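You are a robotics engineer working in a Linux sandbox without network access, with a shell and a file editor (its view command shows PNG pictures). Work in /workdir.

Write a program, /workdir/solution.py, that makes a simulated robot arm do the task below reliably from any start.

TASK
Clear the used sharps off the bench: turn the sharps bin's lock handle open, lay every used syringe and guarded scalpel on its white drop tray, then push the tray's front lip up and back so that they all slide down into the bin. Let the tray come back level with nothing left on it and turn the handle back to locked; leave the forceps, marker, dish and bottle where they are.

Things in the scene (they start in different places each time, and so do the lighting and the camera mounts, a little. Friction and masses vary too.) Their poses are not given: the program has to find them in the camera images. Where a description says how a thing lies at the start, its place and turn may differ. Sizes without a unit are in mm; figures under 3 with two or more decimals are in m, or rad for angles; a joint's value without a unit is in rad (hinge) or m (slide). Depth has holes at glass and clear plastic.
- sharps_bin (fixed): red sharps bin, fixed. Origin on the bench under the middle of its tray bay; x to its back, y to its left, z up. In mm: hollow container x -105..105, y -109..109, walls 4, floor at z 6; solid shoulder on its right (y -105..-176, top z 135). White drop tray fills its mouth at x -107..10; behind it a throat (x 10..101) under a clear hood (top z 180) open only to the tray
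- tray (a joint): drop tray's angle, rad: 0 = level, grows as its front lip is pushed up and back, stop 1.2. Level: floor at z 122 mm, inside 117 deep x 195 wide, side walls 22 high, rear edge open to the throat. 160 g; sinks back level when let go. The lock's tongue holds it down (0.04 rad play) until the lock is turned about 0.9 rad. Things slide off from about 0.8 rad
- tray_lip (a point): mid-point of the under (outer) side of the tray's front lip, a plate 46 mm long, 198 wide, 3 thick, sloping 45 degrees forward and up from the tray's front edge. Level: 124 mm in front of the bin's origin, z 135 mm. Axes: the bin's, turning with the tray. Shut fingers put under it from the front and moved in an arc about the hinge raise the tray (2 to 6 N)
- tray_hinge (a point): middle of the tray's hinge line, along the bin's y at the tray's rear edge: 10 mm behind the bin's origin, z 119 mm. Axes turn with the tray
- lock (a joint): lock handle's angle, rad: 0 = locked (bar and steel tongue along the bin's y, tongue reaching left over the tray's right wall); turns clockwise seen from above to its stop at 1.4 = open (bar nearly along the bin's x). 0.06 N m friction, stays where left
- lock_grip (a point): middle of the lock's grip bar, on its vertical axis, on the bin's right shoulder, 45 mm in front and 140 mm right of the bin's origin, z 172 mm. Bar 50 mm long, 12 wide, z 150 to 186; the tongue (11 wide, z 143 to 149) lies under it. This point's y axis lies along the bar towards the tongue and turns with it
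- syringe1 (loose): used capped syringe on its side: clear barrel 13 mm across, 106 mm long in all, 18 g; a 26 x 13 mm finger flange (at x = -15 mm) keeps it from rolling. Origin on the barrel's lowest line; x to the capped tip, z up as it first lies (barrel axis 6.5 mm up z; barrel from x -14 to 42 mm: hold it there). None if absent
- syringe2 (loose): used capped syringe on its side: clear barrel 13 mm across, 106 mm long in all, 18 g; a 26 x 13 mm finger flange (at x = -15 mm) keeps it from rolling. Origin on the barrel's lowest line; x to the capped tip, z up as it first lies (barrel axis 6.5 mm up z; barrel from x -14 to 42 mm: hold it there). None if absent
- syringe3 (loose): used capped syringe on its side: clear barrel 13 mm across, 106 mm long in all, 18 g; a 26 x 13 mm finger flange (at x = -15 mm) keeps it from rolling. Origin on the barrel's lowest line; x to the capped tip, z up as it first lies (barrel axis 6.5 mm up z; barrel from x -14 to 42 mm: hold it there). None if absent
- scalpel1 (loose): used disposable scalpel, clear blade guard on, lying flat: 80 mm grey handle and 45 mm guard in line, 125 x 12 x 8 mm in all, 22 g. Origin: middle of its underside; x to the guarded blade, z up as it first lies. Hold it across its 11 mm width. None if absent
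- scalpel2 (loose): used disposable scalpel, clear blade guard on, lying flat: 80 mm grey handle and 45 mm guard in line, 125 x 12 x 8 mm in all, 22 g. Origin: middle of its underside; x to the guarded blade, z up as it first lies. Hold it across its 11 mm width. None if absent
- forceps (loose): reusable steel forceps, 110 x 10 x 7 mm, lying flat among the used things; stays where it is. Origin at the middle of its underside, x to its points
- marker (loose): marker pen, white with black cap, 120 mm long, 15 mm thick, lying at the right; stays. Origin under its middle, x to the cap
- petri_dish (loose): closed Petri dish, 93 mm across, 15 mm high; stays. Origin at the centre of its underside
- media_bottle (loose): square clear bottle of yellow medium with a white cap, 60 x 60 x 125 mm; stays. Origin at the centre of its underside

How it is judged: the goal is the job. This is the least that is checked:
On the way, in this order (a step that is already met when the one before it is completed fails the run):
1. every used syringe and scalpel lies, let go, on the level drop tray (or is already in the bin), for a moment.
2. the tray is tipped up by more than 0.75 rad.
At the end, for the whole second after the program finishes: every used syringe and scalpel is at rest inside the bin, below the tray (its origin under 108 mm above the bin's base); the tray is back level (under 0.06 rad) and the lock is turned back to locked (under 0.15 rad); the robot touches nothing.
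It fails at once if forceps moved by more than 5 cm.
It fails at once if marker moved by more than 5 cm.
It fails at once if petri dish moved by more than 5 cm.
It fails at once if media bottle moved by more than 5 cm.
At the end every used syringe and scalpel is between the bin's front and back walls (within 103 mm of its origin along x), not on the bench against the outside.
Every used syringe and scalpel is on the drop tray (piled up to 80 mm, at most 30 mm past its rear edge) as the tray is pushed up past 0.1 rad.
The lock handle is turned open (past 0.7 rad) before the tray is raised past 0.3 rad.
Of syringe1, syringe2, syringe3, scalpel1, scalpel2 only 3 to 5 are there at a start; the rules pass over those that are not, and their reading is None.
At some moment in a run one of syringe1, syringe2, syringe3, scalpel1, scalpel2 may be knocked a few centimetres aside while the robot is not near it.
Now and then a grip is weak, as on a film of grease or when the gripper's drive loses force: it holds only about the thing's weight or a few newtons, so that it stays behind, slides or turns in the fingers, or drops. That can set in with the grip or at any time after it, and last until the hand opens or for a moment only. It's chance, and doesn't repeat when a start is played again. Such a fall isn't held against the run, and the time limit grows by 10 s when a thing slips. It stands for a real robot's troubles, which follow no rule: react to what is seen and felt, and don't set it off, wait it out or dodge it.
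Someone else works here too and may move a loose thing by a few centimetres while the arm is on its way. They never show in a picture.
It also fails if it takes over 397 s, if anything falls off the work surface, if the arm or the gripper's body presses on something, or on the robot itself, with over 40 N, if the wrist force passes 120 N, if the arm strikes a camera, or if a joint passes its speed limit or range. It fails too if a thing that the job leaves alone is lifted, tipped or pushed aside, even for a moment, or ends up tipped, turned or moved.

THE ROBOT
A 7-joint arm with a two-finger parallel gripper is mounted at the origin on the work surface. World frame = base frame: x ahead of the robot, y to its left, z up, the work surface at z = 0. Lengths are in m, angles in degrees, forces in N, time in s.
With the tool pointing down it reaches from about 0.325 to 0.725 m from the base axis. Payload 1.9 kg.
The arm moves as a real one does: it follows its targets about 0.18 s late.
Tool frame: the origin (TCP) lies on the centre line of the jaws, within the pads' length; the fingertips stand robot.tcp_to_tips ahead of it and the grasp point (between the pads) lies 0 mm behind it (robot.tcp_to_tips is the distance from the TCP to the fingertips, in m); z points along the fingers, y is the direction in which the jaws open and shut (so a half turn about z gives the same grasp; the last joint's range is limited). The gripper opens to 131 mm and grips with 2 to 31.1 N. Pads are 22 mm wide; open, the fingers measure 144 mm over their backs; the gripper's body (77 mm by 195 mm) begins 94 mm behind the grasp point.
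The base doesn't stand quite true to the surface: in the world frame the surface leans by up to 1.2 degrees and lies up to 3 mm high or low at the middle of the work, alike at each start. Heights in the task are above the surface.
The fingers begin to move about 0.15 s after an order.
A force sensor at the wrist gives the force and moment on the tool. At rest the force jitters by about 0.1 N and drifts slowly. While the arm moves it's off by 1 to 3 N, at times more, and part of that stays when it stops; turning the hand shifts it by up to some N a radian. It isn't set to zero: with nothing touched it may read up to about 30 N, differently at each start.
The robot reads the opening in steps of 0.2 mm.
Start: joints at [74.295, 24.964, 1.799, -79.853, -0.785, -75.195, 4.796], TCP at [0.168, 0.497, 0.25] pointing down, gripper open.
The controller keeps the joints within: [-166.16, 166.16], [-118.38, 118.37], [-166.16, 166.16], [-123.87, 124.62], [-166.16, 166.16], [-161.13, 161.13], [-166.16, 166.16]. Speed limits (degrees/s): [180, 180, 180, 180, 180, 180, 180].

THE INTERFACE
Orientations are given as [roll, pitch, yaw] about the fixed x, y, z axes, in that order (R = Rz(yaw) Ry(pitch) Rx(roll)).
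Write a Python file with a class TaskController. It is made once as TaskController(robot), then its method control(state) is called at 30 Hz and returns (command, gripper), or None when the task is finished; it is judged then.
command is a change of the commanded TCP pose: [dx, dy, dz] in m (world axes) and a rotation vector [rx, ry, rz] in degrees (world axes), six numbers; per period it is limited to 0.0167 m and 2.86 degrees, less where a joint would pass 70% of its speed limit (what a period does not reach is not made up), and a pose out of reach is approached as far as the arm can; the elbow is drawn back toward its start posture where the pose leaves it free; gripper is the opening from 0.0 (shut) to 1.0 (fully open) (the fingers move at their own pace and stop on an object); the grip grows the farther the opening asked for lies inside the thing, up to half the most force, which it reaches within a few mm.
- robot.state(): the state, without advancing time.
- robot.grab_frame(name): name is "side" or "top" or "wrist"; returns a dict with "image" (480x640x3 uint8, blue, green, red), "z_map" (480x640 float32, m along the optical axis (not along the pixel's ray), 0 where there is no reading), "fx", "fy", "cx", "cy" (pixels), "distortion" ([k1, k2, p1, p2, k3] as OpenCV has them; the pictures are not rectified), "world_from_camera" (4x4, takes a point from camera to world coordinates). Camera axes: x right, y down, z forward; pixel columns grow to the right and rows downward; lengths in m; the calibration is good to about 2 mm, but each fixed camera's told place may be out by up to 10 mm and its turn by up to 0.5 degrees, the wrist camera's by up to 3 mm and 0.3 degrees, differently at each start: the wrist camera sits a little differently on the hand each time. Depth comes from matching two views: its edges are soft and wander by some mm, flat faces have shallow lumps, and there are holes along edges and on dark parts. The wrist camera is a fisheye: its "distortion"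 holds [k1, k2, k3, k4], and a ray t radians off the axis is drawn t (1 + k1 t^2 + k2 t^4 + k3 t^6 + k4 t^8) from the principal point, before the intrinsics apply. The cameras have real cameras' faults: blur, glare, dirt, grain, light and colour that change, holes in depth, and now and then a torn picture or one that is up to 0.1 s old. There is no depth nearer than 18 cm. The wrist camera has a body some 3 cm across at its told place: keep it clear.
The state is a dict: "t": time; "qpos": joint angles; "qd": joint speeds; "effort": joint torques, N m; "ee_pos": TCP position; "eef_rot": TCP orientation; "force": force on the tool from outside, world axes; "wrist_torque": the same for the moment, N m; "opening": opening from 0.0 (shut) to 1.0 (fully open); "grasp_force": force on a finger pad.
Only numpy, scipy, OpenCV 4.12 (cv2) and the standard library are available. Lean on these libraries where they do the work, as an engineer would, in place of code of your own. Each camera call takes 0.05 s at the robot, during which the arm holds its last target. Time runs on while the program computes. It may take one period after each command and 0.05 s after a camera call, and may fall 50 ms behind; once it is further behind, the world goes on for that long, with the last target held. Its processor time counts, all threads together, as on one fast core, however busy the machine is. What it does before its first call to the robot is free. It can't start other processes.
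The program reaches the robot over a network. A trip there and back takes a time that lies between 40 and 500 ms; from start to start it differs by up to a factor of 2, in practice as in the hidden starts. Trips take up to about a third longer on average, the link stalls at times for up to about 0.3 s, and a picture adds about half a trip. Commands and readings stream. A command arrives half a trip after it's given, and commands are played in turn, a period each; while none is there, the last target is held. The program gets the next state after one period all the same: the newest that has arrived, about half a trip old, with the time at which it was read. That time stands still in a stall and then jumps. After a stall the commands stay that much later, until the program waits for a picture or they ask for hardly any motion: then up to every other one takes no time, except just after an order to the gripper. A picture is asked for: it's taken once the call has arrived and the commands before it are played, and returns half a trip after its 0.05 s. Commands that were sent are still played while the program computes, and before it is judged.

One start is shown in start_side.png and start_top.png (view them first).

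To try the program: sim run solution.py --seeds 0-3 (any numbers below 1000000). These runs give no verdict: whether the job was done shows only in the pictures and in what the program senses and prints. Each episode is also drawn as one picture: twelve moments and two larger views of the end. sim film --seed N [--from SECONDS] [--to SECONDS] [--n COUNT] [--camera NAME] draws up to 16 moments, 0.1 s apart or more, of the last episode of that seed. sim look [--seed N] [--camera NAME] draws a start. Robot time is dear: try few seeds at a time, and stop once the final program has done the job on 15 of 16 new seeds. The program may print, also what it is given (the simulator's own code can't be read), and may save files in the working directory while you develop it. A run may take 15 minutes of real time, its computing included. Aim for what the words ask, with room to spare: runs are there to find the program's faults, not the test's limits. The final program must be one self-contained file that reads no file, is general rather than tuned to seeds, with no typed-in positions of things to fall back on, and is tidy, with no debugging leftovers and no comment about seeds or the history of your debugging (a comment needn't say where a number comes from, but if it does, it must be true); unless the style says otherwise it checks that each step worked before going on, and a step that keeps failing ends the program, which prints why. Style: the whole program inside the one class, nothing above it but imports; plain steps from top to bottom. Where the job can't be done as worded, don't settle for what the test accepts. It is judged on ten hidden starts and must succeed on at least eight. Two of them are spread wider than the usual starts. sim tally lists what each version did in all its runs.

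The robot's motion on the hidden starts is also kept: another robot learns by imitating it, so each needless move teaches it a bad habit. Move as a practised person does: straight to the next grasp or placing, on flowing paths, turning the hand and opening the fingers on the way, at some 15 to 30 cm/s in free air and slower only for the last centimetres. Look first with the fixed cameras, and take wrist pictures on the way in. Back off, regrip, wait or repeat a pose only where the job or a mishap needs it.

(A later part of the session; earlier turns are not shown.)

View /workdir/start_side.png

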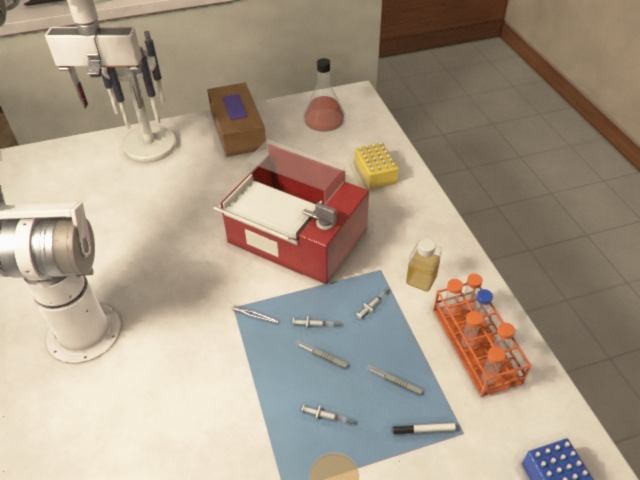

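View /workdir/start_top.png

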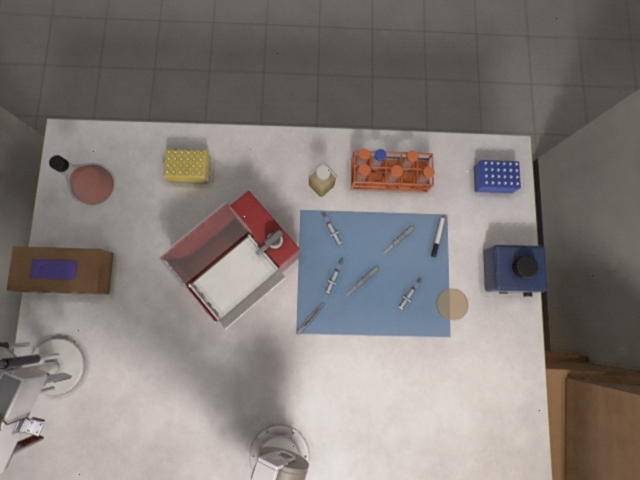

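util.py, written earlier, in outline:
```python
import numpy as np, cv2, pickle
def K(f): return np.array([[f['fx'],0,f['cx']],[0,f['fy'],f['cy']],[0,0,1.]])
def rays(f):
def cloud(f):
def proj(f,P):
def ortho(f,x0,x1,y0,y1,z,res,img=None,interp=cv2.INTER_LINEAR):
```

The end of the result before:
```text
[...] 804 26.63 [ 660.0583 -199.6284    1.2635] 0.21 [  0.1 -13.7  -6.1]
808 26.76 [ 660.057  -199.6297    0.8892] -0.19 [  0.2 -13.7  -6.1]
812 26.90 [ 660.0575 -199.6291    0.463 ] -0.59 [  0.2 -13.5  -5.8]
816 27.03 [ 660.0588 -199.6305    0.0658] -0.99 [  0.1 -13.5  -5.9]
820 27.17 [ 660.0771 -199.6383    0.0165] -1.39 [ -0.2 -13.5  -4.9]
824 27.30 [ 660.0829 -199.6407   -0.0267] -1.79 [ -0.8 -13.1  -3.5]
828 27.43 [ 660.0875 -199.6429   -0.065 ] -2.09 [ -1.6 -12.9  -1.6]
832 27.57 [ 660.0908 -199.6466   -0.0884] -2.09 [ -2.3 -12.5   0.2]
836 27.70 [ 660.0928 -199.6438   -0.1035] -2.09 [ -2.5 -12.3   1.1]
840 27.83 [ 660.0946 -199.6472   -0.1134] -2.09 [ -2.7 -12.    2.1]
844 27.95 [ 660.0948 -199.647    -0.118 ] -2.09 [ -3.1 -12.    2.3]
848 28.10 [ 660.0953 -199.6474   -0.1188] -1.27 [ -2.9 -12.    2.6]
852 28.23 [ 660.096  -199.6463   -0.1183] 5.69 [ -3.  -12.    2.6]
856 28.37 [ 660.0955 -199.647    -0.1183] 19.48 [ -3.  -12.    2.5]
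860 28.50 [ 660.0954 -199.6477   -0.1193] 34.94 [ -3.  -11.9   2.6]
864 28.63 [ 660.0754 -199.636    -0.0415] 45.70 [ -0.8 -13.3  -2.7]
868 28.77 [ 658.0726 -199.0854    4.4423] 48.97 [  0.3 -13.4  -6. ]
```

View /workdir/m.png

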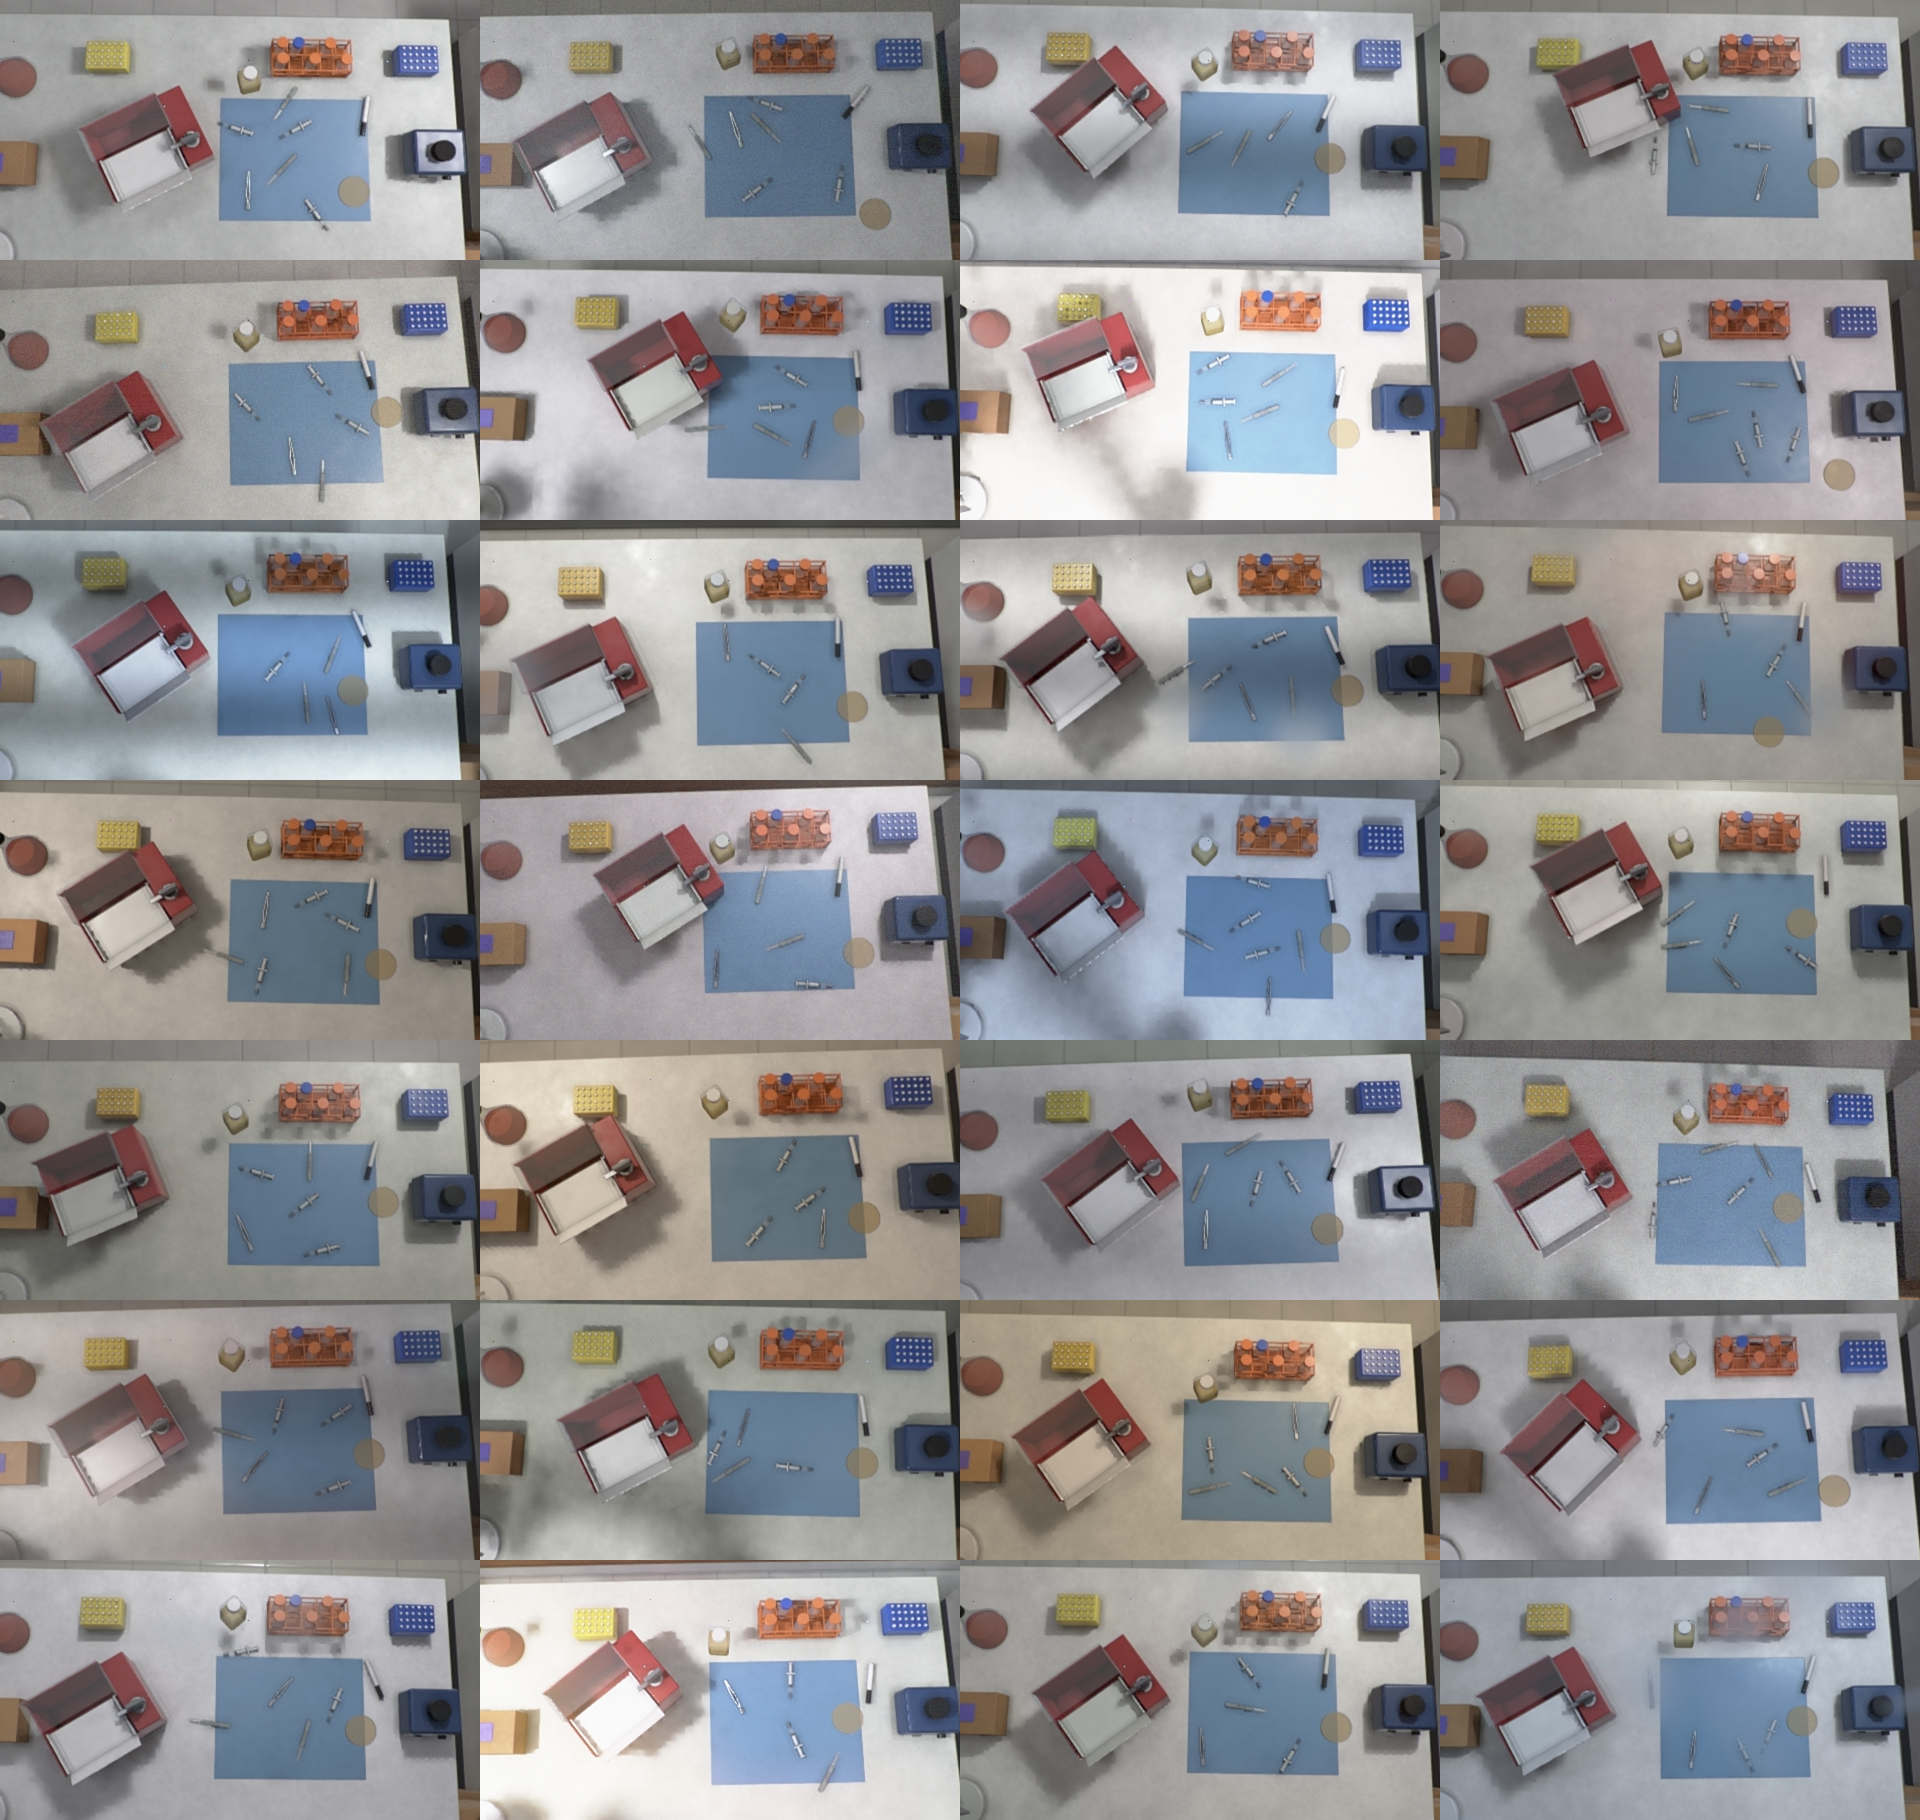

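```bash
cd /workdir; python3 -c "
from util import *
log,pics=pickle.load(open('data/ex.pkl','rb'))
zb=lambda h:(lambda X,Y:-.0025+.0163*(X-.5)+h)
def two(f,*a):
    A=ortho(f,*a,interp=cv2.INTER_CUBIC);H=ortho(f,*a,img=(f['z_map']==0).astype('u1')*255);B=A.copy();B[H>128]=(0,255,0);return np.vstack([A,B])
a=two(pics[5][1],.44,.54,-.40,-.24,zb(.0065),.00025)
b=two(pics[6][1],.44,.54,-.26,-.10,zb(.006),.00025)
c=two(pics[1][1],.51,.61,-.05,.11,zb(.149),.00025)
cv2.imwrite('m.png',np.hstack([a[:800,:640],b[:800,:640],c[:800,:640]]))
d=pickle.load(open('data/s4.pkl','rb'));e=pickle.load(open('data/s0.pkl','rb'))
cv2.imwrite('n.png',np.hstack([cv2.resize(e['side'][0]['image'][100:280,200:420],None,fx=4,fy=4,interpolation=cv2.INTER_CUBIC),cv2.resize(pics[7][1]['image'][100:280,100:320],None,fx=4,fy=4,interpolation=cv2.INTER_CUBIC)]))
"
```

View /workdir/m.png

View /workdir/n.png

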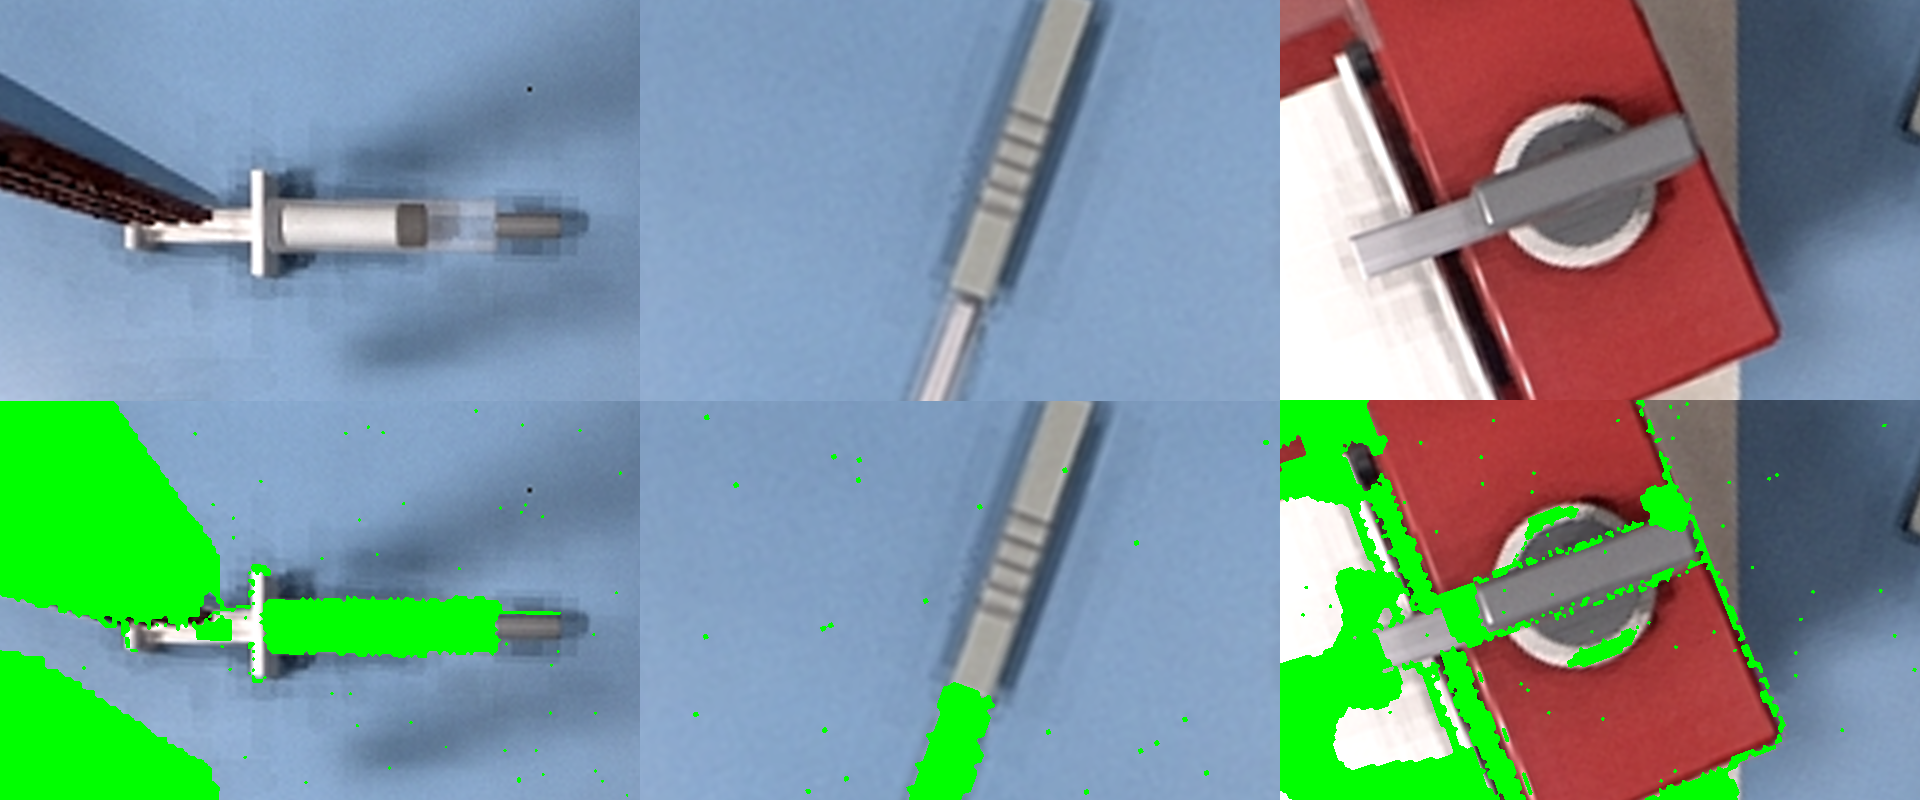

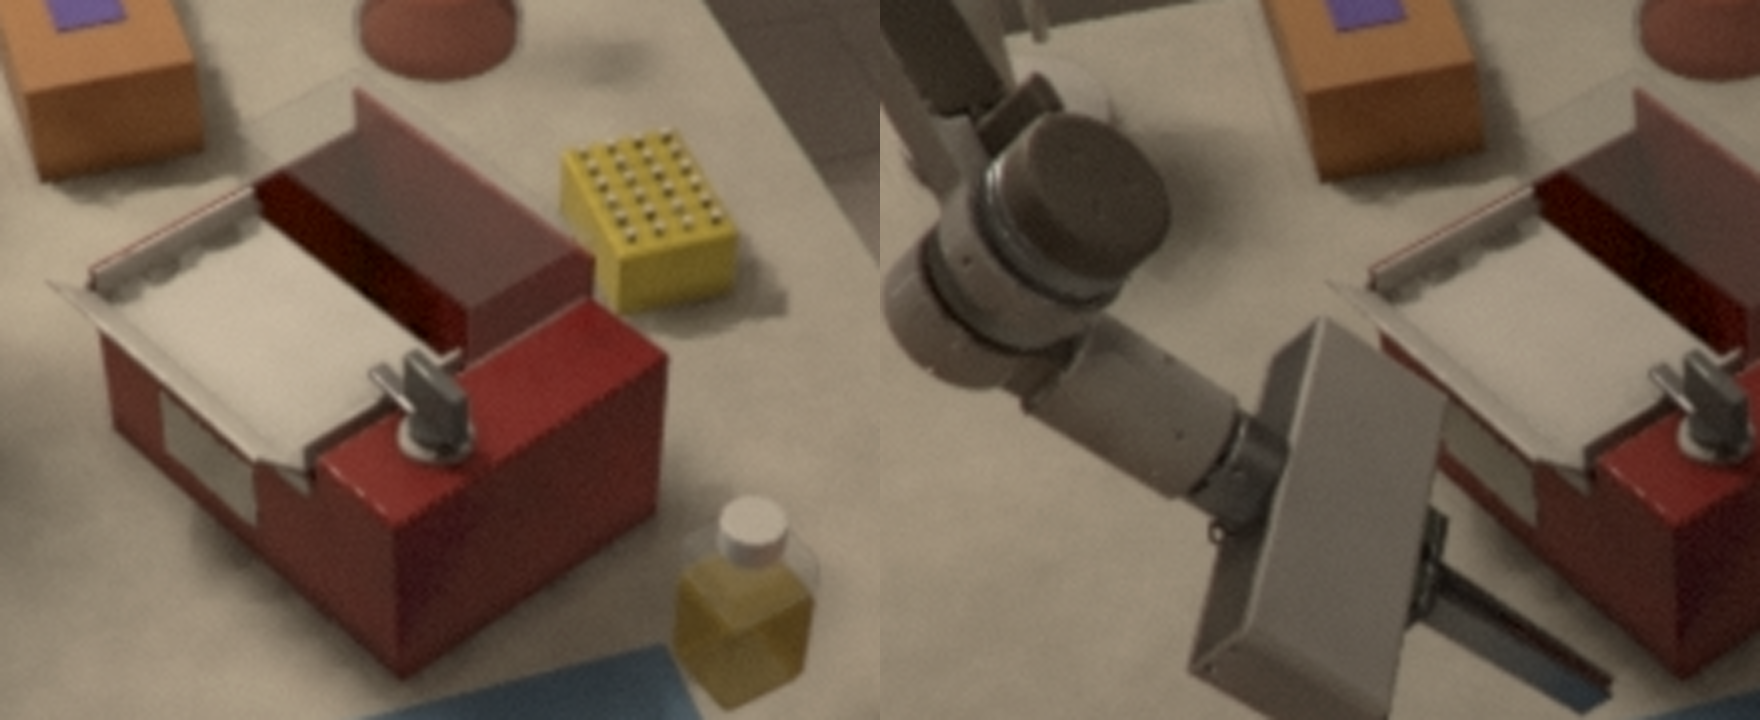

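```bash
cd /workdir; cat > solution.py <<'E'
import itertools

import cv2
import numpy as np
from scipy.optimize import least_squares
from scipy.spatial.transform import Rotation


class TaskController:
    """Unlock the sharps bin, lay the sharps on its tray, tip them in and lock it again.

    All geometry is in the bench frame: the base frame, leaned so that the bench is z = 0.
    A hand pose is [x, y, z, yaw, roll, pitch] in m and degrees: yaw is the heading of the
    wrist camera's side, roll turns about that heading and pitch about the jaws' axis.
    """

    class Failure(Exception):
        """A step that cannot be done."""

    # Robot. The bench plane, z = slope . (x, y) + offset, was measured by touching it.
    RATE = 30
    BENCH_SLOPE, BENCH_OFFSET = (0.0163, 0.0003), -0.0106
    SHOULDER, WRIST_TO_TCP, WRIST_REACH = (0.0, 0.0, 0.292), 0.328, (0.385, 0.745)
    WRIST_TURN = 140
    FULL_GAP, PICK_GAP, TIGHT_GAP, RELEASE_GAP, LOCK_GAP = 0.131, 0.030, 0.023, 0.019, 0.036
    FAST, MEDIUM, SLOW, TURN_SPEED = 0.28, 0.15, 0.06, 72.0
    MARGIN = 0.012

    # Bin, in its own frame.
    LOCK = np.array([-0.045, -0.140, 0.172])
    HINGE = np.array([0.010, 0.0, 0.119])
    LIP_EDGE = np.array([-0.1403, 0.0, 0.1513])
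    TRAY_Z, SHOULDER_Z = 0.122, 0.135
    LOCK_OPEN, LOCK_SHUT = 1.33, 0.02
    ROWS = (-0.025, -0.057, -0.089, -0.041, -0.073)

    # Sharps, in mm along their own x: ends, the clear part (a hole in depth), the places to
    # hold (best first), and edges that run along (x0, x1, half width) or across (x, y0, y1).
    SHARPS = {
        "syringe": dict(ends=(-48, 58), clear=(-14, 42), width=13, holds=(8, 18, 28),
                        along=((-44, -18, 4), (-11, 41, 6), (43, 57, 3)),
                        across=((-17, 5, 13), (-13, 6, 13), (-48, 0, 6), (19, 0, 5), (26, 0, 5))),
        "scalpel": dict(ends=(-62.5, 62.5), clear=(17.5, 62.5), width=12, holds=(-3, 5, -15, -28),
                        along=((-61, 16, 5.5), (20, 61, 5)), across=((-62.5, 0, 5),)),
    }

    def __init__(self, robot):
        normal = np.array([-self.BENCH_SLOPE[0], -self.BENCH_SLOPE[1], 1.0])
        self.lean = Rotation.align_vectors([normal], [[0, 0, 1]])[0]
        self.templates = {step: self.draw_templates(step) for step in (1, 2)}
        self.robot = robot
        self.tips = robot.tcp_to_tips
        self.state = robot.state()
        self.pose = self.measured_pose()
        self.velocity = np.zeros(6)
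        self.gap = self.FULL_GAP
        self.wrist_shifts = []
        self.laid = 0
        self.untidy_tray = False
        self.steps = self.job()

    def control(self, state):
        self.state = state
        try:
            return next(self.steps), self.gap / self.FULL_GAP
        except StopIteration:
            return None
        except self.Failure as failure:
            print(f"Stopped: {failure}")
            return None

    # ------------------------------------------------------------------ the job

    def job(self):
        sharps = self.survey()
        yield from self.measure_bin()
        yield from self.turn_lock(0.0, self.LOCK_OPEN)
        yield from self.load_tray(sharps)
        yield from self.empty_tray()
        yield from self.turn_lock(self.LOCK_OPEN, self.LOCK_SHUT)
        yield from self.move([(self.raised(self.pose, 0.06), self.MEDIUM)])
        print(f"Done: {self.laid} sharps are in the bin and it is locked.")

    def survey(self):
        """Find the bin, the sharps and what is in the way with the fixed cameras."""
        for _ in range(3):
            shots = [self.shoot("top"), self.shoot("side")]
            self.bin = self.find_bin(shots)
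            sharps = self.sharps_on_bench(shots)
            if self.bin is not None and len(sharps) >= 3:
                break
        if self.bin is None or not sharps:
            raise self.Failure("the fixed cameras do not show the bin and the sharps")
        self.first_shots = shots
        return sharps

    def measure_bin(self):
        """Fit the bin in a wrist picture on the way to its lock."""
        self.gap = self.LOCK_GAP
        for _ in range(3):
            view = self.at_bin(self.LOCK + [0, 0.035, 0.075], 90)
            yield from self.move([(view, self.FAST)])
            shot = yield from self.wrist_picture(resync=True)
            fit = self.fit_bin(shot)
            if fit is not None:
                self.bin = fit
                self.map_obstacles(self.first_shots)
                return
        raise self.Failure("the bin's shoulder is not clear in the wrist pictures")

    def turn_lock(self, start, end):
        """Take the lock's bar from above, turn it and let go."""
        grip = self.LOCK + [0, 0, 0.003]
        before, after = (self.at_bin(grip, 90 - np.degrees(a)) for a in (start, end))
        self.gap = self.LOCK_GAP
        yield from self.move([(self.raised(before, 0.045), self.FAST),
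                              (self.raised(before, 0.02), self.MEDIUM), (before, self.SLOW)])
        for _ in range(3):
            yield from self.set_gap(0.008, 0.3)
            yield from self.move([(after, self.SLOW)], turn_speed=60)
            yield from self.wait(0.35)
            # Jaws that lie flat on the 12 mm bar have it at the hand's own angle.
            square = 0.009 < self.opening() < 0.0145
            yield from self.set_gap(self.LOCK_GAP if not square else 0.028, 0.25)
            if square:
                return
        raise self.Failure("the lock handle does not follow the fingers")

    def load_tray(self, sharps):
        """Carry sharps to the tray until the fixed cameras show none on the bench."""
        expected, mishaps = len(sharps), 0
        while sharps:
            sharps.sort(key=lambda s: (s["kind"] != "syringe", np.linalg.norm(s["xy"] - self.bin[:2])))
            outcome = yield from self.carry(sharps.pop(0))
            if outcome == "laid":
                self.laid += 1
            else:
                mishaps += 1
                print(f"A sharp was {outcome}; looking again.")
                if mishaps > 7:
                    raise self.Failure(f"a sharp keeps being {outcome}")
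            if outcome == "dropped" or not sharps:
                yield from self.travel(self.lip_standoff())
                sharps = self.sharps_on_bench([self.shoot("top"), self.shoot("side")])
        print(expected, self.laid)

    def carry(self, sharp):
        """Pick one sharp and lay it on the tray; return what came of it."""
        for _ in range(3):
            sharp = yield from self.look_closely(sharp)
            if sharp is None:
                return "not found"
            plan = self.plan_grasp(sharp)
            if plan["room"] < 0:
                return "out of the hand's reach"
            grasp = plan["grasp"]
            self.gap = plan["gap"]
            if (yield from self.travel(grasp, land=True, stop=self.force_guard(12))):
                yield from self.move([(self.raised(self.pose, 0.05), self.MEDIUM)])
                continue
            yield from self.set_gap(0.0, 0.3)
            if not (yield from self.travel(plan["place"], land=True, loaded=True,
                                           stop=lambda: self.opening() < 0.0035)):
                yield from self.set_gap(self.RELEASE_GAP, 0.25)
                return "laid"
            if self.over_tray(self.measured_pose()):
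                self.untidy_tray = True
                return "laid"
            if np.linalg.norm(self.measured_pose()[:2] - grasp[:2]) > 0.06:
                return "dropped"
            print("The sharp stayed behind; taking it again.")
        return "missed"

    def look_closely(self, sharp):
        """Go to a spot on the way in to a sharp and find it in a wrist picture."""
        yaw = self.plan_grasp(sharp)["grasp"][3]
        for heights in ((0.12, 0.16, 0.21), (0.21,)):
            views = [np.r_[sharp["xy"] - back * self.heading(yaw), sharp["floor"] + z, yaw, 0, 0]
                     for z in heights for back in (0.03, 0.0)]
            view = next((v for v in views if self.reachable(v)
                         and self.room([v], self.PICK_GAP) > 2 * self.MARGIN), views[-1])
            yield from self.travel(view, gap=self.PICK_GAP)
            shot = yield from self.wrist_picture()
            found = self.find_sharps(shot, sharp["xy"], (0.13, 0.13), sharp["floor"], expect=sharp)
            if found:
                best = min(found, key=lambda s: np.linalg.norm(s["xy"] - sharp["xy"])
                           + 0.04 * (s["kind"] != sharp["kind"]))
                best["shot"] = shot
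                return best
        return None

    def empty_tray(self):
        """Tip the tray by its lip, let it down again, and see that it is level and bare."""
        for angle in (1.02, 1.12, 1.12):
            self.gap = 0.0
            rise = [self.lip_pose(angle * u, 0.042 - 0.015 * u) for u in np.linspace(0, 1, 13)]
            fall = [self.lip_pose(angle * (1 - u), 0.027 - 0.012 * u) for u in np.linspace(0, 1, 13)]
            entry = [(self.lip_standoff(), self.FAST), (self.lip_pose(0, 0.038, 0.013), self.MEDIUM),
                     (rise[0], self.SLOW)]
            if (yield from self.move(entry + [(p, 0.11) for p in rise[1:]], stop=self.force_guard(25))):
                yield from self.move([(self.lip_standoff(), self.MEDIUM)])
                raise self.Failure("the tray does not give way")
            yield from self.wait(0.5)
            view = self.at_bin([-0.125, -0.04, 0.235], 90 - np.degrees(self.LOCK_OPEN))
            yield from self.move([(p, 0.13) for p in fall[1:]]
                                 + [(self.lip_standoff(), self.MEDIUM), (view, self.FAST)])
            shot = yield from self.wrist_picture()
            if self.tray_is_bare(shot):
                return
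            print("The tray is not bare and level; tipping it again.")
        raise self.Failure("something stays on the tray")

    def tray_is_bare(self, shot):
        return True

    # ------------------------------------------------------------------ planning

    def plan_grasp(self, sharp):
        """The plainest grasp of a sharp that keeps the hand clear, with its pose on the tray."""
        model = self.SHARPS[sharp["kind"]]
        options = []
        for (rank, hold), turn, roll, pitch in itertools.product(
                enumerate(model["holds"]), (-360, -180, 0, 180), (0, -6, 6, -12, 12),
                (0, -10, 10, -20, 20, -30, 30, -40, 40)):
            yaw = sharp["angle"] + turn
            for tray_yaw in (-90, 90):
                turning = abs(yaw - self.pose[3]) + abs(yaw - self.bin[2] - tray_yaw)
                cost = 6 * rank + 3 * abs(roll) + abs(pitch) + 0.1 * turning + 0.03 * tray_yaw
                options.append((cost, hold, yaw, roll, pitch, tray_yaw))
        crowding = {hold: self.crowding(sharp, hold) for hold in model["holds"]}
        options.sort(key=lambda o: o[0] + 60 * crowding[o[1]])
        best, rooms = dict(room=-1.0, grasp=np.r_[sharp["xy"], 0, self.pose[3], 0, 0]), {}
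        for _, hold, yaw, roll, pitch, tray_yaw in options:
            spot = sharp["xy"] + hold / 1000 * self.heading(sharp["angle"])
            if abs(yaw - np.degrees(np.arctan2(spot[1], spot[0]))) > self.WRIST_TURN:
                continue
            gap = self.TIGHT_GAP if roll or crowding[hold] > 0.2 else self.PICK_GAP
            grasp = self.pinch_pose(np.r_[spot, sharp["floor"]], yaw, roll, pitch, gap)
            if not self.reachable(grasp):
                continue
            forward = np.cos(np.radians(yaw - sharp["angle"])).round()
            key = (hold, forward * roll, forward * pitch)
            if key not in rooms:
                rooms[key] = self.room([grasp], gap, sharp["floor"])
            if rooms[key] <= best["room"] + 0.001:
                continue
            place = self.place_pose(forward * (hold - np.mean(model["ends"])) / 1000, tray_yaw, pitch)
            if self.reachable(place) and self.room([place], self.RELEASE_GAP, self.TRAY_Z + 0.035) > 0.006:
                best = dict(room=rooms[key], grasp=grasp, place=place, gap=gap)
                if best["room"] > self.MARGIN:
                    break
        return best

    def pinch_pose(self, spot, yaw, roll, pitch, gap):
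        """The pose that has the pads around a rod lying at `spot`, 1.5 mm off the surface."""
        pose = np.r_[spot + [0, 0, 0.005], yaw, roll, pitch]
        axes = self.rotation(pose).as_matrix()
        dip = abs(axes[2, 0]) * 0.011 + abs(axes[2, 1]) * (gap / 2 + 0.0065)
        pose[:3] += axes[:, 2] * ((0.0015 + dip - 0.005) / axes[2, 2] - self.tips)
        return pose

    def place_pose(self, off_centre, tray_yaw, pitch):
        """Where the next sharp goes: across the tray, three on its floor and two between them."""
        lean = np.clip(pitch, -30, 30)
        lift = 0.001 + 0.07 * np.sin(np.radians(abs(pitch - lean)))
        if self.laid >= 3 or self.untidy_tray:
            lift += 0.012
        row = self.ROWS[self.laid % len(self.ROWS)]
        spot = self.at_bin([row, off_centre * np.sign(tray_yaw), self.TRAY_Z + lift], tray_yaw)
        return self.pinch_pose(spot[:3], spot[3], 0, lean, self.RELEASE_GAP)

    def lip_pose(self, angle, overlap, standoff=0.003):
        """Shut fingers holding the tray at `angle`, their tips `overlap` below the lip's edge.

        The fingers lean back under the lip as far as the elbow allows. Callers let the overlap
        shrink along a stroke, so that friction carries the lip and cannot wedge it.
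        """
        edge = self.HINGE + Rotation.from_rotvec([0, angle, 0]).apply(self.LIP_EDGE - self.HINGE)
        for lean in range(30, -1, -2):
            lowest = self.at_bin(self.LIP_EDGE + [-0.02, 0, -0.03], 0, -lean)
            if self.reachable(lowest):
                break
        slope = max(np.radians(90 - lean), np.pi / 4 + angle)
        corner = edge + overlap * np.array([np.cos(slope), 0, -np.sin(slope)]) - [standoff, 0, 0]
        pose = self.at_bin(corner, 0, -lean)
        pose[:3] -= self.rotation(pose).apply([0.011, 0, self.tips])
        return pose

    def lip_standoff(self):
        return self.lip_pose(0, -0.035, 0.012)

    def over_tray(self, pose):
        x, y = self.to_bin(pose[:2])
        return -0.125 < x < 0.01 and abs(y) < 0.08

    def reachable(self, pose):
        wrist = pose[:3] - self.WRIST_TO_TCP * self.rotation(pose).as_matrix()[:, 2]
        return self.WRIST_REACH[0] < np.linalg.norm(wrist - self.SHOULDER) < self.WRIST_REACH[1]

    def room(self, poses, gap, floor=0.0, loaded=False):
        """The least distance, over the poses, from the hand to obstacles higher than `floor`."""
        boxes = [(0.0385, 0.0975, -0.20, -0.094), (0.02, gap / 2 + 0.04, -0.094, -0.08),
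                 (0.012, gap / 2 + 0.018, -0.08, -0.035), (0.011, gap / 2 + 0.011, -0.035, self.tips)]
        if loaded:
            boxes.append((0.075, 0.013, -0.005, self.tips))
        points, least = self.obstacles[self.obstacles[:, 2] > floor + 0.004], 0.05
        for pose in poses:
            near = points[(np.abs(points[:, :2] - pose[:2]).max(axis=1) < 0.19)
                          & (points[:, 2] > pose[2] - 0.06)]
            if len(near):
                x, y, z = self.rotation(pose).as_matrix().T @ (near - pose[:3]).T
                for half_x, half_y, z0, z1 in boxes:
                    out = np.array([abs(x) - half_x, abs(y) - half_y, np.maximum(z0 - z, z - z1)])
                    outside = np.sqrt((np.maximum(out, 0) ** 2).sum(axis=0))
                    least = min(least, (outside + np.minimum(out.max(axis=0), 0)).min())
        return least

    # ------------------------------------------------------------------ motion

    def travel(self, goal, land=False, loaded=False, gap=None, stop=None):
        """Go to a pose on the lowest arc that is clear; `land` comes down on it slowly."""
        start, width = self.pose, max(gap or 0, self.gap, 0.013)
        floor = self.TRAY_Z + 0.004 if self.over_tray(start) or self.over_tray(goal) else 0.0
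        allowed = min(self.MARGIN, self.room([start, goal], width, floor, loaded) - 0.002)
        leave = [(self.raised(start, 0.012), 2 * self.SLOW)] if loaded or self.over_tray(start) else []
        arrive = [(self.raised(goal, 0.018), self.MEDIUM), (goal, self.SLOW)] if land else [(goal, self.FAST)]
        via = []
        x, y = self.to_bin(start[:2])
        if loaded and y < -0.11:
            # Pass in front of the shoulder, so that a slipping sharp cannot land on it.
            corner = self.at_bin([-0.135, -0.125, 0], 0)[:2]
            if np.interp(-0.125, [y, 0], [x, -0.057]) > -0.135:
                done, left = np.linalg.norm(corner - start[:2]), np.linalg.norm(goal[:2] - corner)
                via = [np.r_[corner, 0, start[3:] + (goal - start)[3:] * done / (done + left)]]
        best_room, best = -np.inf, None
        for rise, fall in sorted(itertools.product((0.0, 0.06, 0.10, 0.15, 0.20, 0.23), repeat=2), key=sum):
            tops = [np.r_[start[:2], max(rise, start[2] + 0.045 * bool(leave)), start[3:]],
                    np.r_[goal[:2], max(fall, goal[2] + 0.045 * land), goal[3:]]]
            if (rise and tops[0][2] > rise) or (fall and tops[1][2] > fall):
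                continue
            bend = [np.r_[v[:2], max(tops[0][2], tops[1][2]), v[3:]] for v in via]
            legs = leave + [(p, self.FAST) for p in (tops[0], *bend, tops[1])] + arrive
            path = self.trajectory(legs)
            room = min(self.room(path[::3], width, floor, loaded),
                       self.room(path[:len(path) // 2:3], width, 0.0, loaded) if loaded else 1.0)
            if room > best_room:
                best_room, best = room, path
            if room >= allowed:
                break
        return (yield from self.follow(best, stop, gap))

    def move(self, legs, stop=None, turn_speed=TURN_SPEED):
        return (yield from self.follow(self.trajectory(legs, turn_speed), stop))

    def trajectory(self, legs, turn_speed=TURN_SPEED):
        """One pose per period through (pose, speed) legs, with corners and ends smoothed."""
        poses, times = [self.pose], [0.0]
        for pose, speed in legs:
            change = pose - poses[-1]
            times.append(times[-1] + max(np.linalg.norm(change[:3]) / speed,
                                         np.linalg.norm(change[3:]) / turn_speed, 1e-6))
            poses.append(pose)
        window = np.hanning(17)[1:-1]
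        clock = np.arange(-len(window) + 2, np.ceil(times[-1] * self.RATE) + len(window)) / self.RATE
        return np.column_stack([np.convolve(np.interp(clock, times, column), window / window.sum(), "valid")
                                for column in np.transpose(poses)])

    def follow(self, path, stop=None, gap=None):
        """Play a path, setting `gap` on the way; brake and return True if `stop` says so."""
        for index, pose in enumerate(path):
            if stop and stop():
                for step in np.outer(np.linspace(0.8, 0, 5), self.velocity):
                    yield self.command(self.pose + step)
                return True
            if gap is not None and index == len(path) // 2:
                self.gap = gap
            yield self.command(pose)
        return False

    def command(self, pose):
        turn = (self.rotation(pose) * self.rotation(self.pose).inv()).as_rotvec(degrees=True)
        self.velocity, self.pose = pose - self.pose, pose
        return np.r_[self.lean.apply(self.velocity[:3]), self.lean.apply(turn)]

    def wait(self, seconds):
        for _ in range(round(seconds * self.RATE)):
            yield self.command(self.pose)

    def set_gap(self, gap, seconds):
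        self.gap = gap
        yield from self.wait(seconds)

    def force_guard(self, limit):
        rest = np.array(self.state["force"])
        return lambda: np.linalg.norm(self.state["force"] - rest) > limit

    def opening(self):
        return self.state["opening"] * self.FULL_GAP

    def measured_pose(self):
        hand = Rotation.from_euler("xyz", self.state["eef_rot"], degrees=True)
        angles = (self.lean.inv() * hand * Rotation.from_rotvec([np.pi, 0, 0])).as_euler("ZXY", degrees=True)
        return np.r_[self.lean.inv().apply(self.state["ee_pos"] - np.array([0, 0, self.BENCH_OFFSET])), angles]

    # ------------------------------------------------------------------ frames

    @staticmethod
    def rotation(pose):
        return Rotation.from_euler("ZXY", pose[3:], degrees=True) * Rotation.from_quat([1, 0, 0, 0])

    @staticmethod
    def heading(degrees):
        return np.array([np.cos(np.radians(degrees)), np.sin(np.radians(degrees))])

    @staticmethod
    def raised(pose, height):
        return pose + [0, 0, height, 0, 0, 0]

    def axes(self, degrees):
        return np.array([self.heading(degrees), self.heading(degrees + 90)])

    def at_bin(self, point, yaw, pitch=0):
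        """The hand pose at a point and yaw that are given in the bin's frame."""
        return np.r_[self.bin[:2] + point[:2] @ self.axes(self.bin[2]), point[2], self.bin[2] + yaw, 0, pitch]

    def to_bin(self, xy):
        return (xy - self.bin[:2]) @ self.axes(self.bin[2]).T

    # ------------------------------------------------------------------ cameras

    def shoot(self, name):
        """A picture with its camera's pose in the bench frame; a fixed camera is levelled on the bench."""
        frame = self.robot.grab_frame(name)
        told = np.asarray(frame["world_from_camera"])
        shot = dict(name=name, image=frame["image"], depth=frame["z_map"],
                    K=np.array([[frame["fx"], 0, frame["cx"]], [0, frame["fy"], frame["cy"]], [0, 0, 1.0]]),
                    D=np.array(frame["distortion"], float), R=self.lean.inv().as_matrix() @ told[:3, :3],
                    t=self.lean.inv().apply(told[:3, 3] - [0, 0, self.BENCH_OFFSET]))
        if name != "wrist":
            points = self.cloud(shot, 6)[0]
            points = points[(abs(points[:, 2]) < 0.035) & (abs(points[:, 0] - 0.45) < 0.35)] - shot["t"]
            basis, flat = np.c_[points[:, :2], np.ones(len(points))], np.ones(len(points), bool)
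            for tolerance in (0.012, 0.007, 0.006):
                plane = np.linalg.lstsq(basis[flat], points[flat, 2], rcond=None)[0]
                flat = abs(basis @ plane - points[:, 2]) < tolerance
            if flat.sum() > 300:
                shot["R"] = Rotation.from_rotvec([-plane[1], plane[0], 0]).as_matrix() @ shot["R"]
                shot["t"][2] = -plane[2]
        return shot

    def wrist_picture(self, resync=False):
        """A wrist picture at rest, centred on the fingers that show in it."""
        yield from self.wait(0.2)
        shot = self.shoot("wrist")
        self.state = self.robot.state()
        error = self.measured_pose() - self.pose
        error[3] = (error[3] + 180) % 360 - 180
        if resync or np.linalg.norm(error[:3]) > 0.003 or np.abs(error[3:]).max() > 1.0:
            self.pose = self.pose + error
        return shot

    @staticmethod
    def cloud(shot, stride):
        """Points and colours of a fixed camera's pixels that have depth."""
        v, u = np.nonzero(shot["depth"][::stride, ::stride])
        v, u = v * stride, u * stride
        rays = cv2.undistortPoints(np.c_[u, v].astype(float)[:, None], shot["K"], shot["D"])[:, 0]
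        points = np.c_[rays, np.ones(len(rays))] * shot["depth"][v, u, None]
        return points @ shot["R"].T + shot["t"], shot["image"][v, u]

    def overhead(self, shot, centre, angle, z, half, step):
        """Colour, depth holes and height over a level plane, seen from straight above.

        Columns run along `angle`, rows to its left; `half` is the half size in pixels of `step` m.
        """
        u, v = np.c_[self.axes(angle), [0, 0]] * step
        corner = np.r_[centre, z] - half[0] * u - half[1] * v
        to_camera = shot["R"].T @ np.column_stack([u, v, corner - shot["t"]])
        lens = cv2.fisheye if shot["name"] == "wrist" else cv2
        size = (2 * half[0] + 1, 2 * half[1] + 1)
        maps = lens.initUndistortRectifyMap(shot["K"], shot["D"], np.linalg.inv(to_camera), np.eye(3),
                                            size, cv2.CV_32FC1)
        colour = cv2.remap(shot["image"], *maps, cv2.INTER_LINEAR, borderMode=cv2.BORDER_REPLICATE)
        depth = cv2.remap(shot["depth"], *maps, cv2.INTER_NEAREST)
        plane = to_camera[2, 0] * np.arange(size[0]) + to_camera[2, 1] * np.arange(size[1])[:, None]
        height = (1 - depth / (plane + to_camera[2, 2])) * (shot["t"][2] - z)
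        return colour.astype(np.float32), (depth == 0).astype(np.float32), height

    @staticmethod
    def redness(colour):
        blue, green, red = np.moveaxis(np.asarray(colour, np.float32), -1, 0)
        return (red - green - 0.7 * abs(green - blue)) / (red + green + 20)

    # ------------------------------------------------------------------ finding the bin

    def find_bin(self, shots):
        """The bin's rough [x, y, yaw]: its red shoulder with the tray beside it, both at their height."""
        cell, low, size = 0.006, np.array([0.1, -0.6]), (140, 210)
        maps = np.zeros(size + (2,), np.float32)
        for shot in shots:
            points, colours = self.cloud(shot, 2)
            index = ((points[:, :2] - low) / cell).round().astype(int)
            high = (abs(points[:, 2] - 0.132) < 0.018) & (index >= 0).all(axis=1) & (index < size).all(axis=1)
            maps[(*index[high].T, 0)] = 1
            maps[(*index[high & (self.redness(colours) > 0.12)].T, 1)] = 1
        maps = cv2.morphologyEx(maps, cv2.MORPH_CLOSE, np.ones((2, 2)))
        grid = np.moveaxis(np.mgrid[-36:37, -36:37], 0, -1) * cell
        best_score, best = 0.6, None
        for yaw in range(-90, 120, 3):
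            x, y = np.moveaxis(grid @ self.axes(yaw).T, -1, 0)
            shoulder = (abs(x) < 0.105) & (abs(y + 0.1425) < 0.0335)
            tray = (abs(x + 0.062) < 0.072) & (abs(y) < 0.105)
            around = (abs(x + 0.012) < 0.145) & (abs(y + 0.033) < 0.168) & ~shoulder & ~tray
            template = np.dstack([(shoulder | tray) * 1.0 - around, shoulder * 2.0 - around - tray])
            scores = cv2.matchTemplate(maps, template.astype(np.float32) / (3 * shoulder.sum()), cv2.TM_CCORR)
            if scores.max() > best_score:
                peak = np.array(np.unravel_index(scores.argmax(), scores.shape))
                best_score, best = scores.max(), np.r_[low + (peak + 36) * cell, yaw]
        return best

    def fit_bin(self, shot):
        """The bin's [x, y, yaw] from the front, back and right edges of its shoulder, or None."""
        colour = self.overhead(shot, self.bin[:2], self.bin[2], self.SHOULDER_Z, (150, 220), 0.001)[0]
        red = cv2.GaussianBlur(self.redness(colour), (0, 0), 1.2)
        stations = [((x, y), (np.sign(x), 0)) for x in (-105, 105) for y in range(-160, -124, 3)]
        stations += [((x, -176), (0, -1)) for x in range(-90, 91, 5) if abs(x + 45) > 30]
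        offsets, seen = np.arange(-30, 31), []
        for point, normal in stations:
            line = np.array(point) + np.outer(offsets, normal)
            drop = -np.gradient(red[line[:, 1] + 220, line[:, 0] + 150])
            peak = drop[2:-2].argmax() + 2
            if drop[peak] > 0.015:
                weights = np.maximum(drop[peak - 2:peak + 3], 0)
                seen.append((*(weights @ line[peak - 2:peak + 3] / weights.sum()), *point, *normal))
        if len(seen) < 0.6 * len(stations):
            return None
        edges, model, normals = np.split(np.array(seen), 3, axis=1)
        nadir = self.to_bin(shot["t"][:2]) * 1000

        def misfit(p):
            local = (nadir + (edges - nadir) * (1 + p[3]) - p[:2]) @ self.axes(p[2]).T
            return np.r_[((local - model) * normals).sum(axis=1), 100 * p[3]]

        fit = least_squares(misfit, np.zeros(4), loss="soft_l1", f_scale=0.5, x_scale=[1, 1, 1, 0.01])
        if np.mean(abs(fit.fun) < 1.5) < 0.7:
            return None
        return np.r_[self.bin[:2] + fit.x[:2] / 1000 @ self.axes(self.bin[2]), self.bin[2] + fit.x[2]]

    def map_obstacles(self, shots):
        self.obstacles = np.zeros((0, 3))

    # ------------------------------------------------------------------ finding the sharps

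    def draw_templates(self, step):
        """For each sharp: weights on (depth hole, level ground, edge direction) around its clear part."""
        y, u = np.mgrid[-20:21:step, -110:111:step].astype(np.float32)
        templates = {}
        for kind, model in self.SHARPS.items():
            x, length = u + np.mean(model["clear"]), np.ptp(model["clear"])
            side = model["width"] / 2
            core = np.clip((length / 2 - abs(u)) / step + 0.5, 0, 1) * np.clip((side - abs(y)) / step + 0.5, 0, 1)
            ring = (abs(u) < length / 2 + 9) * (abs(y) < side + 7) * (1 - core)
            edges = np.zeros_like(x)
            for x0, x1, half in model["along"]:
                edges += (x >= x0) * (x <= x1) * np.exp(-0.5 * (abs(y) - half) ** 2)
            for at, y0, y1 in model["across"]:
                edges -= (abs(y) >= y0) * (abs(y) <= y1) * np.exp(-0.5 * (x - at) ** 2)
            layers = np.dstack([core / core.sum(), ring / ring.sum(), edges / abs(edges).sum()])
            templates[kind, 0] = layers.astype(np.float32)
            templates[kind, 180] = templates[kind, 0][:, ::-1].copy()
        return templates

    def sharps_on_bench(self, shots):
        return []

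    def find_sharps(self, shot, centre, half, floor, expect=None):
        """Sharps in a window of a picture. Their clear parts are bar-shaped holes in the depth."""
        size = tuple(round(h / 0.002) for h in half)
        _, holes, height = self.overhead(shot, centre, 0, floor + 0.007, size, 0.002)
        ground = (abs(height) < 0.025).astype(np.float32)
        grid = np.moveaxis(np.mgrid[-16:17, -16:17], 0, -1)[..., ::-1] * 2.0
        angles, scores = np.arange(0, 180, 10), []
        for angle in angles:
            u, v = abs(np.moveaxis(grid @ self.axes(angle).T, -1, 0))
            core, flanks = (u < 23) & (v < 5), (u < 23) & (abs(v - 11) < 3)
            scores.append(cv2.filter2D(holes, -1, core / core.sum())
                          + cv2.filter2D(ground, -1, flanks / flanks.sum()) - 1)
        best = np.max(scores, axis=0)
        starts = []
        while best.max() > 0.5 and len(starts) < 12:
            row, column = np.unravel_index(best.argmax(), best.shape)
            starts.append((centre + (np.array([column, row]) - size) * 0.002,
                           angles[np.argmax([s[row, column] for s in scores])], 8))
            cv2.circle(best, (int(column), int(row)), 11, 0, -1)
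        fits = [self.fit_sharp(shot, floor, *start) for start in starts]
        return [f for f in fits if f["hole"] > 0.0]

    def fit_sharp(self, shot, floor, clear_xy, angle, search):
        """The kind, place and heading that best explain the picture around a likely clear part."""
        step = 1 if shot["name"] == "wrist" else 2
        templates = self.templates[step]
        half = ((110 + search) // step, (20 + search) // step)

        def attempt(turn, keys):
            colour, holes, height = self.overhead(shot, clear_xy, turn, floor + 0.007, half, step / 1000)
            shade = cv2.GaussianBlur(np.log(colour + 15), (0, 0), 0.8)
            across, along = ((g ** 2).mean(axis=2) for g in np.gradient(shade, axis=(0, 1)))
            layers = np.dstack([holes, abs(height) < 0.025,
                                (across - along) / (across + along + 0.03 ** 2)]).astype(np.float32)
            scores = {key: cv2.matchTemplate(layers, templates[key], cv2.TM_CCORR) for key in keys}
            key = max(scores, key=lambda k: scores[k].max())
            peak = np.unravel_index(scores[key].argmax(), scores[key].shape)
            return scores[key].max(), turn, key, peak, layers, colour

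        best = max((attempt(angle + turn, templates) for turn in (-8, -4, 0, 4, 8)), key=lambda a: a[0])
        best = max([best] + [attempt(best[1] + turn, [best[2]]) for turn in (-2, -1, 1, 2)], key=lambda a: a[0])
        _, turn, (kind, flip), (row, column), layers, colour = best
        template = templates[kind, flip]
        window = np.s_[row:row + template.shape[0], column:column + template.shape[1]]
        core, ring, edge = (layers[window] * template).sum(axis=(0, 1))
        inside, outside = (colour[window].mean(axis=2)[..., None] * template[..., :2]).sum(axis=(0, 1))
        xy = clear_xy + (np.array([column, row]) * step - search) / 1000 @ self.axes(turn)
        xy = xy - np.mean(self.SHARPS[kind]["clear"]) / 1000 * self.heading(turn + flip)
        return dict(kind=kind, xy=xy, angle=(turn + flip) % 360, floor=floor,
                    hole=core + ring - 1, edge=edge, shade=inside / outside)

    def crowding(self, sharp, hold):
        return 0.0
E
cat > off.py <<'E'
from util import *
import solution, time
class Fake:
    tcp_to_tips=.011
    def __init__(s,d): s.d=d
    def state(s): return s.d['state']
    def grab_frame(s,n): return s.d[n][0]
def load(s):
    d=pickle.load(open(f'data/s{s}.pkl','rb'));c=solution.TaskController(Fake(d));return c,[c.shoot('top'),c.shoot('side')]
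def draw(c,shot,found,ctr,half,step=.0015,z=.007):
    im,h,_=c.overhead(shot,ctr,0,z,half,step);im=im.astype('u1').copy()
    for f in found:
        e=c.SHARPS[f['kind']]['ends'];a,b=[((f['xy']+x/1000*c.heading(f['angle'])-ctr)/step+half).round().astype(int) for x in e]
        col=(0,255,0) if f['kind']=='syringe' else (0,0,255)
        cv2.line(im,a,b,col,1);cv2.circle(im,b,3,col,1)
        cv2.putText(im,'%d %d %d'%(f['hole']*100,f['edge']*100,f['shade']*100),a,0,.38,(0,0,0),1)
    return im
E
cat > t1.py <<'E'
from off import *
o=[]
for s in range(40):
    c,sh=load(s);t=time.process_time();c.bin=c.find_bin(sh);t1=time.process_time()-t
    ft=c.fit_bin(sh[0]);t=time.process_time()
    F=[c.find_sharps(x,np.array([.5,-.17]),(.3,.42),0.) for x in sh]
    c.bin=ft if ft is not None else c.bin
    print(s,c.bin,ft is not None,'lip r %.3f'%np.hypot(*c.at_bin(c.LIP_EDGE,0)[:2]),'t %.2f %.2f'%(t1,time.process_time()-t),[len(f) for f in F])
    for f,x in zip(F,sh):
        print('    ',x['name'],' | '.join('%s %d,%d %d h%d e%d s%d'%(g['kind'][:2],*(g['xy']*1000),g['angle'],g['hole']*100,g['edge']*100,g['shade']*100) for g in sorted(f,key=lambda g:g['xy'][1])))
E
OMP_NUM_THREADS=1 python3 t1.py
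```

```text
Traceback (most recent call last):
  File "/workdir/t1.py", line 4, in <module>
    c,sh=load(s);t=time.process_time();c.bin=c.find_bin(sh);t1=time.process_time()-t
                                             ~~~~~~~~~~^^^^
  File "/workdir/solution.py", line 515, in find_bin
    scores = cv2.matchTemplate(maps, template.astype(np.float32) / (3 * shoulder.sum()), cv2.TM_CCORR)
cv2.error: OpenCV(4.12.0) /io/opencv/modules/imgproc/src/templmatch.cpp:1168: error: (-215:Assertion failed) (depth == CV_8U || depth == CV_32F) && type == _templ.type() && _img.dims() <= 2 in function 'matchTemplate'
```

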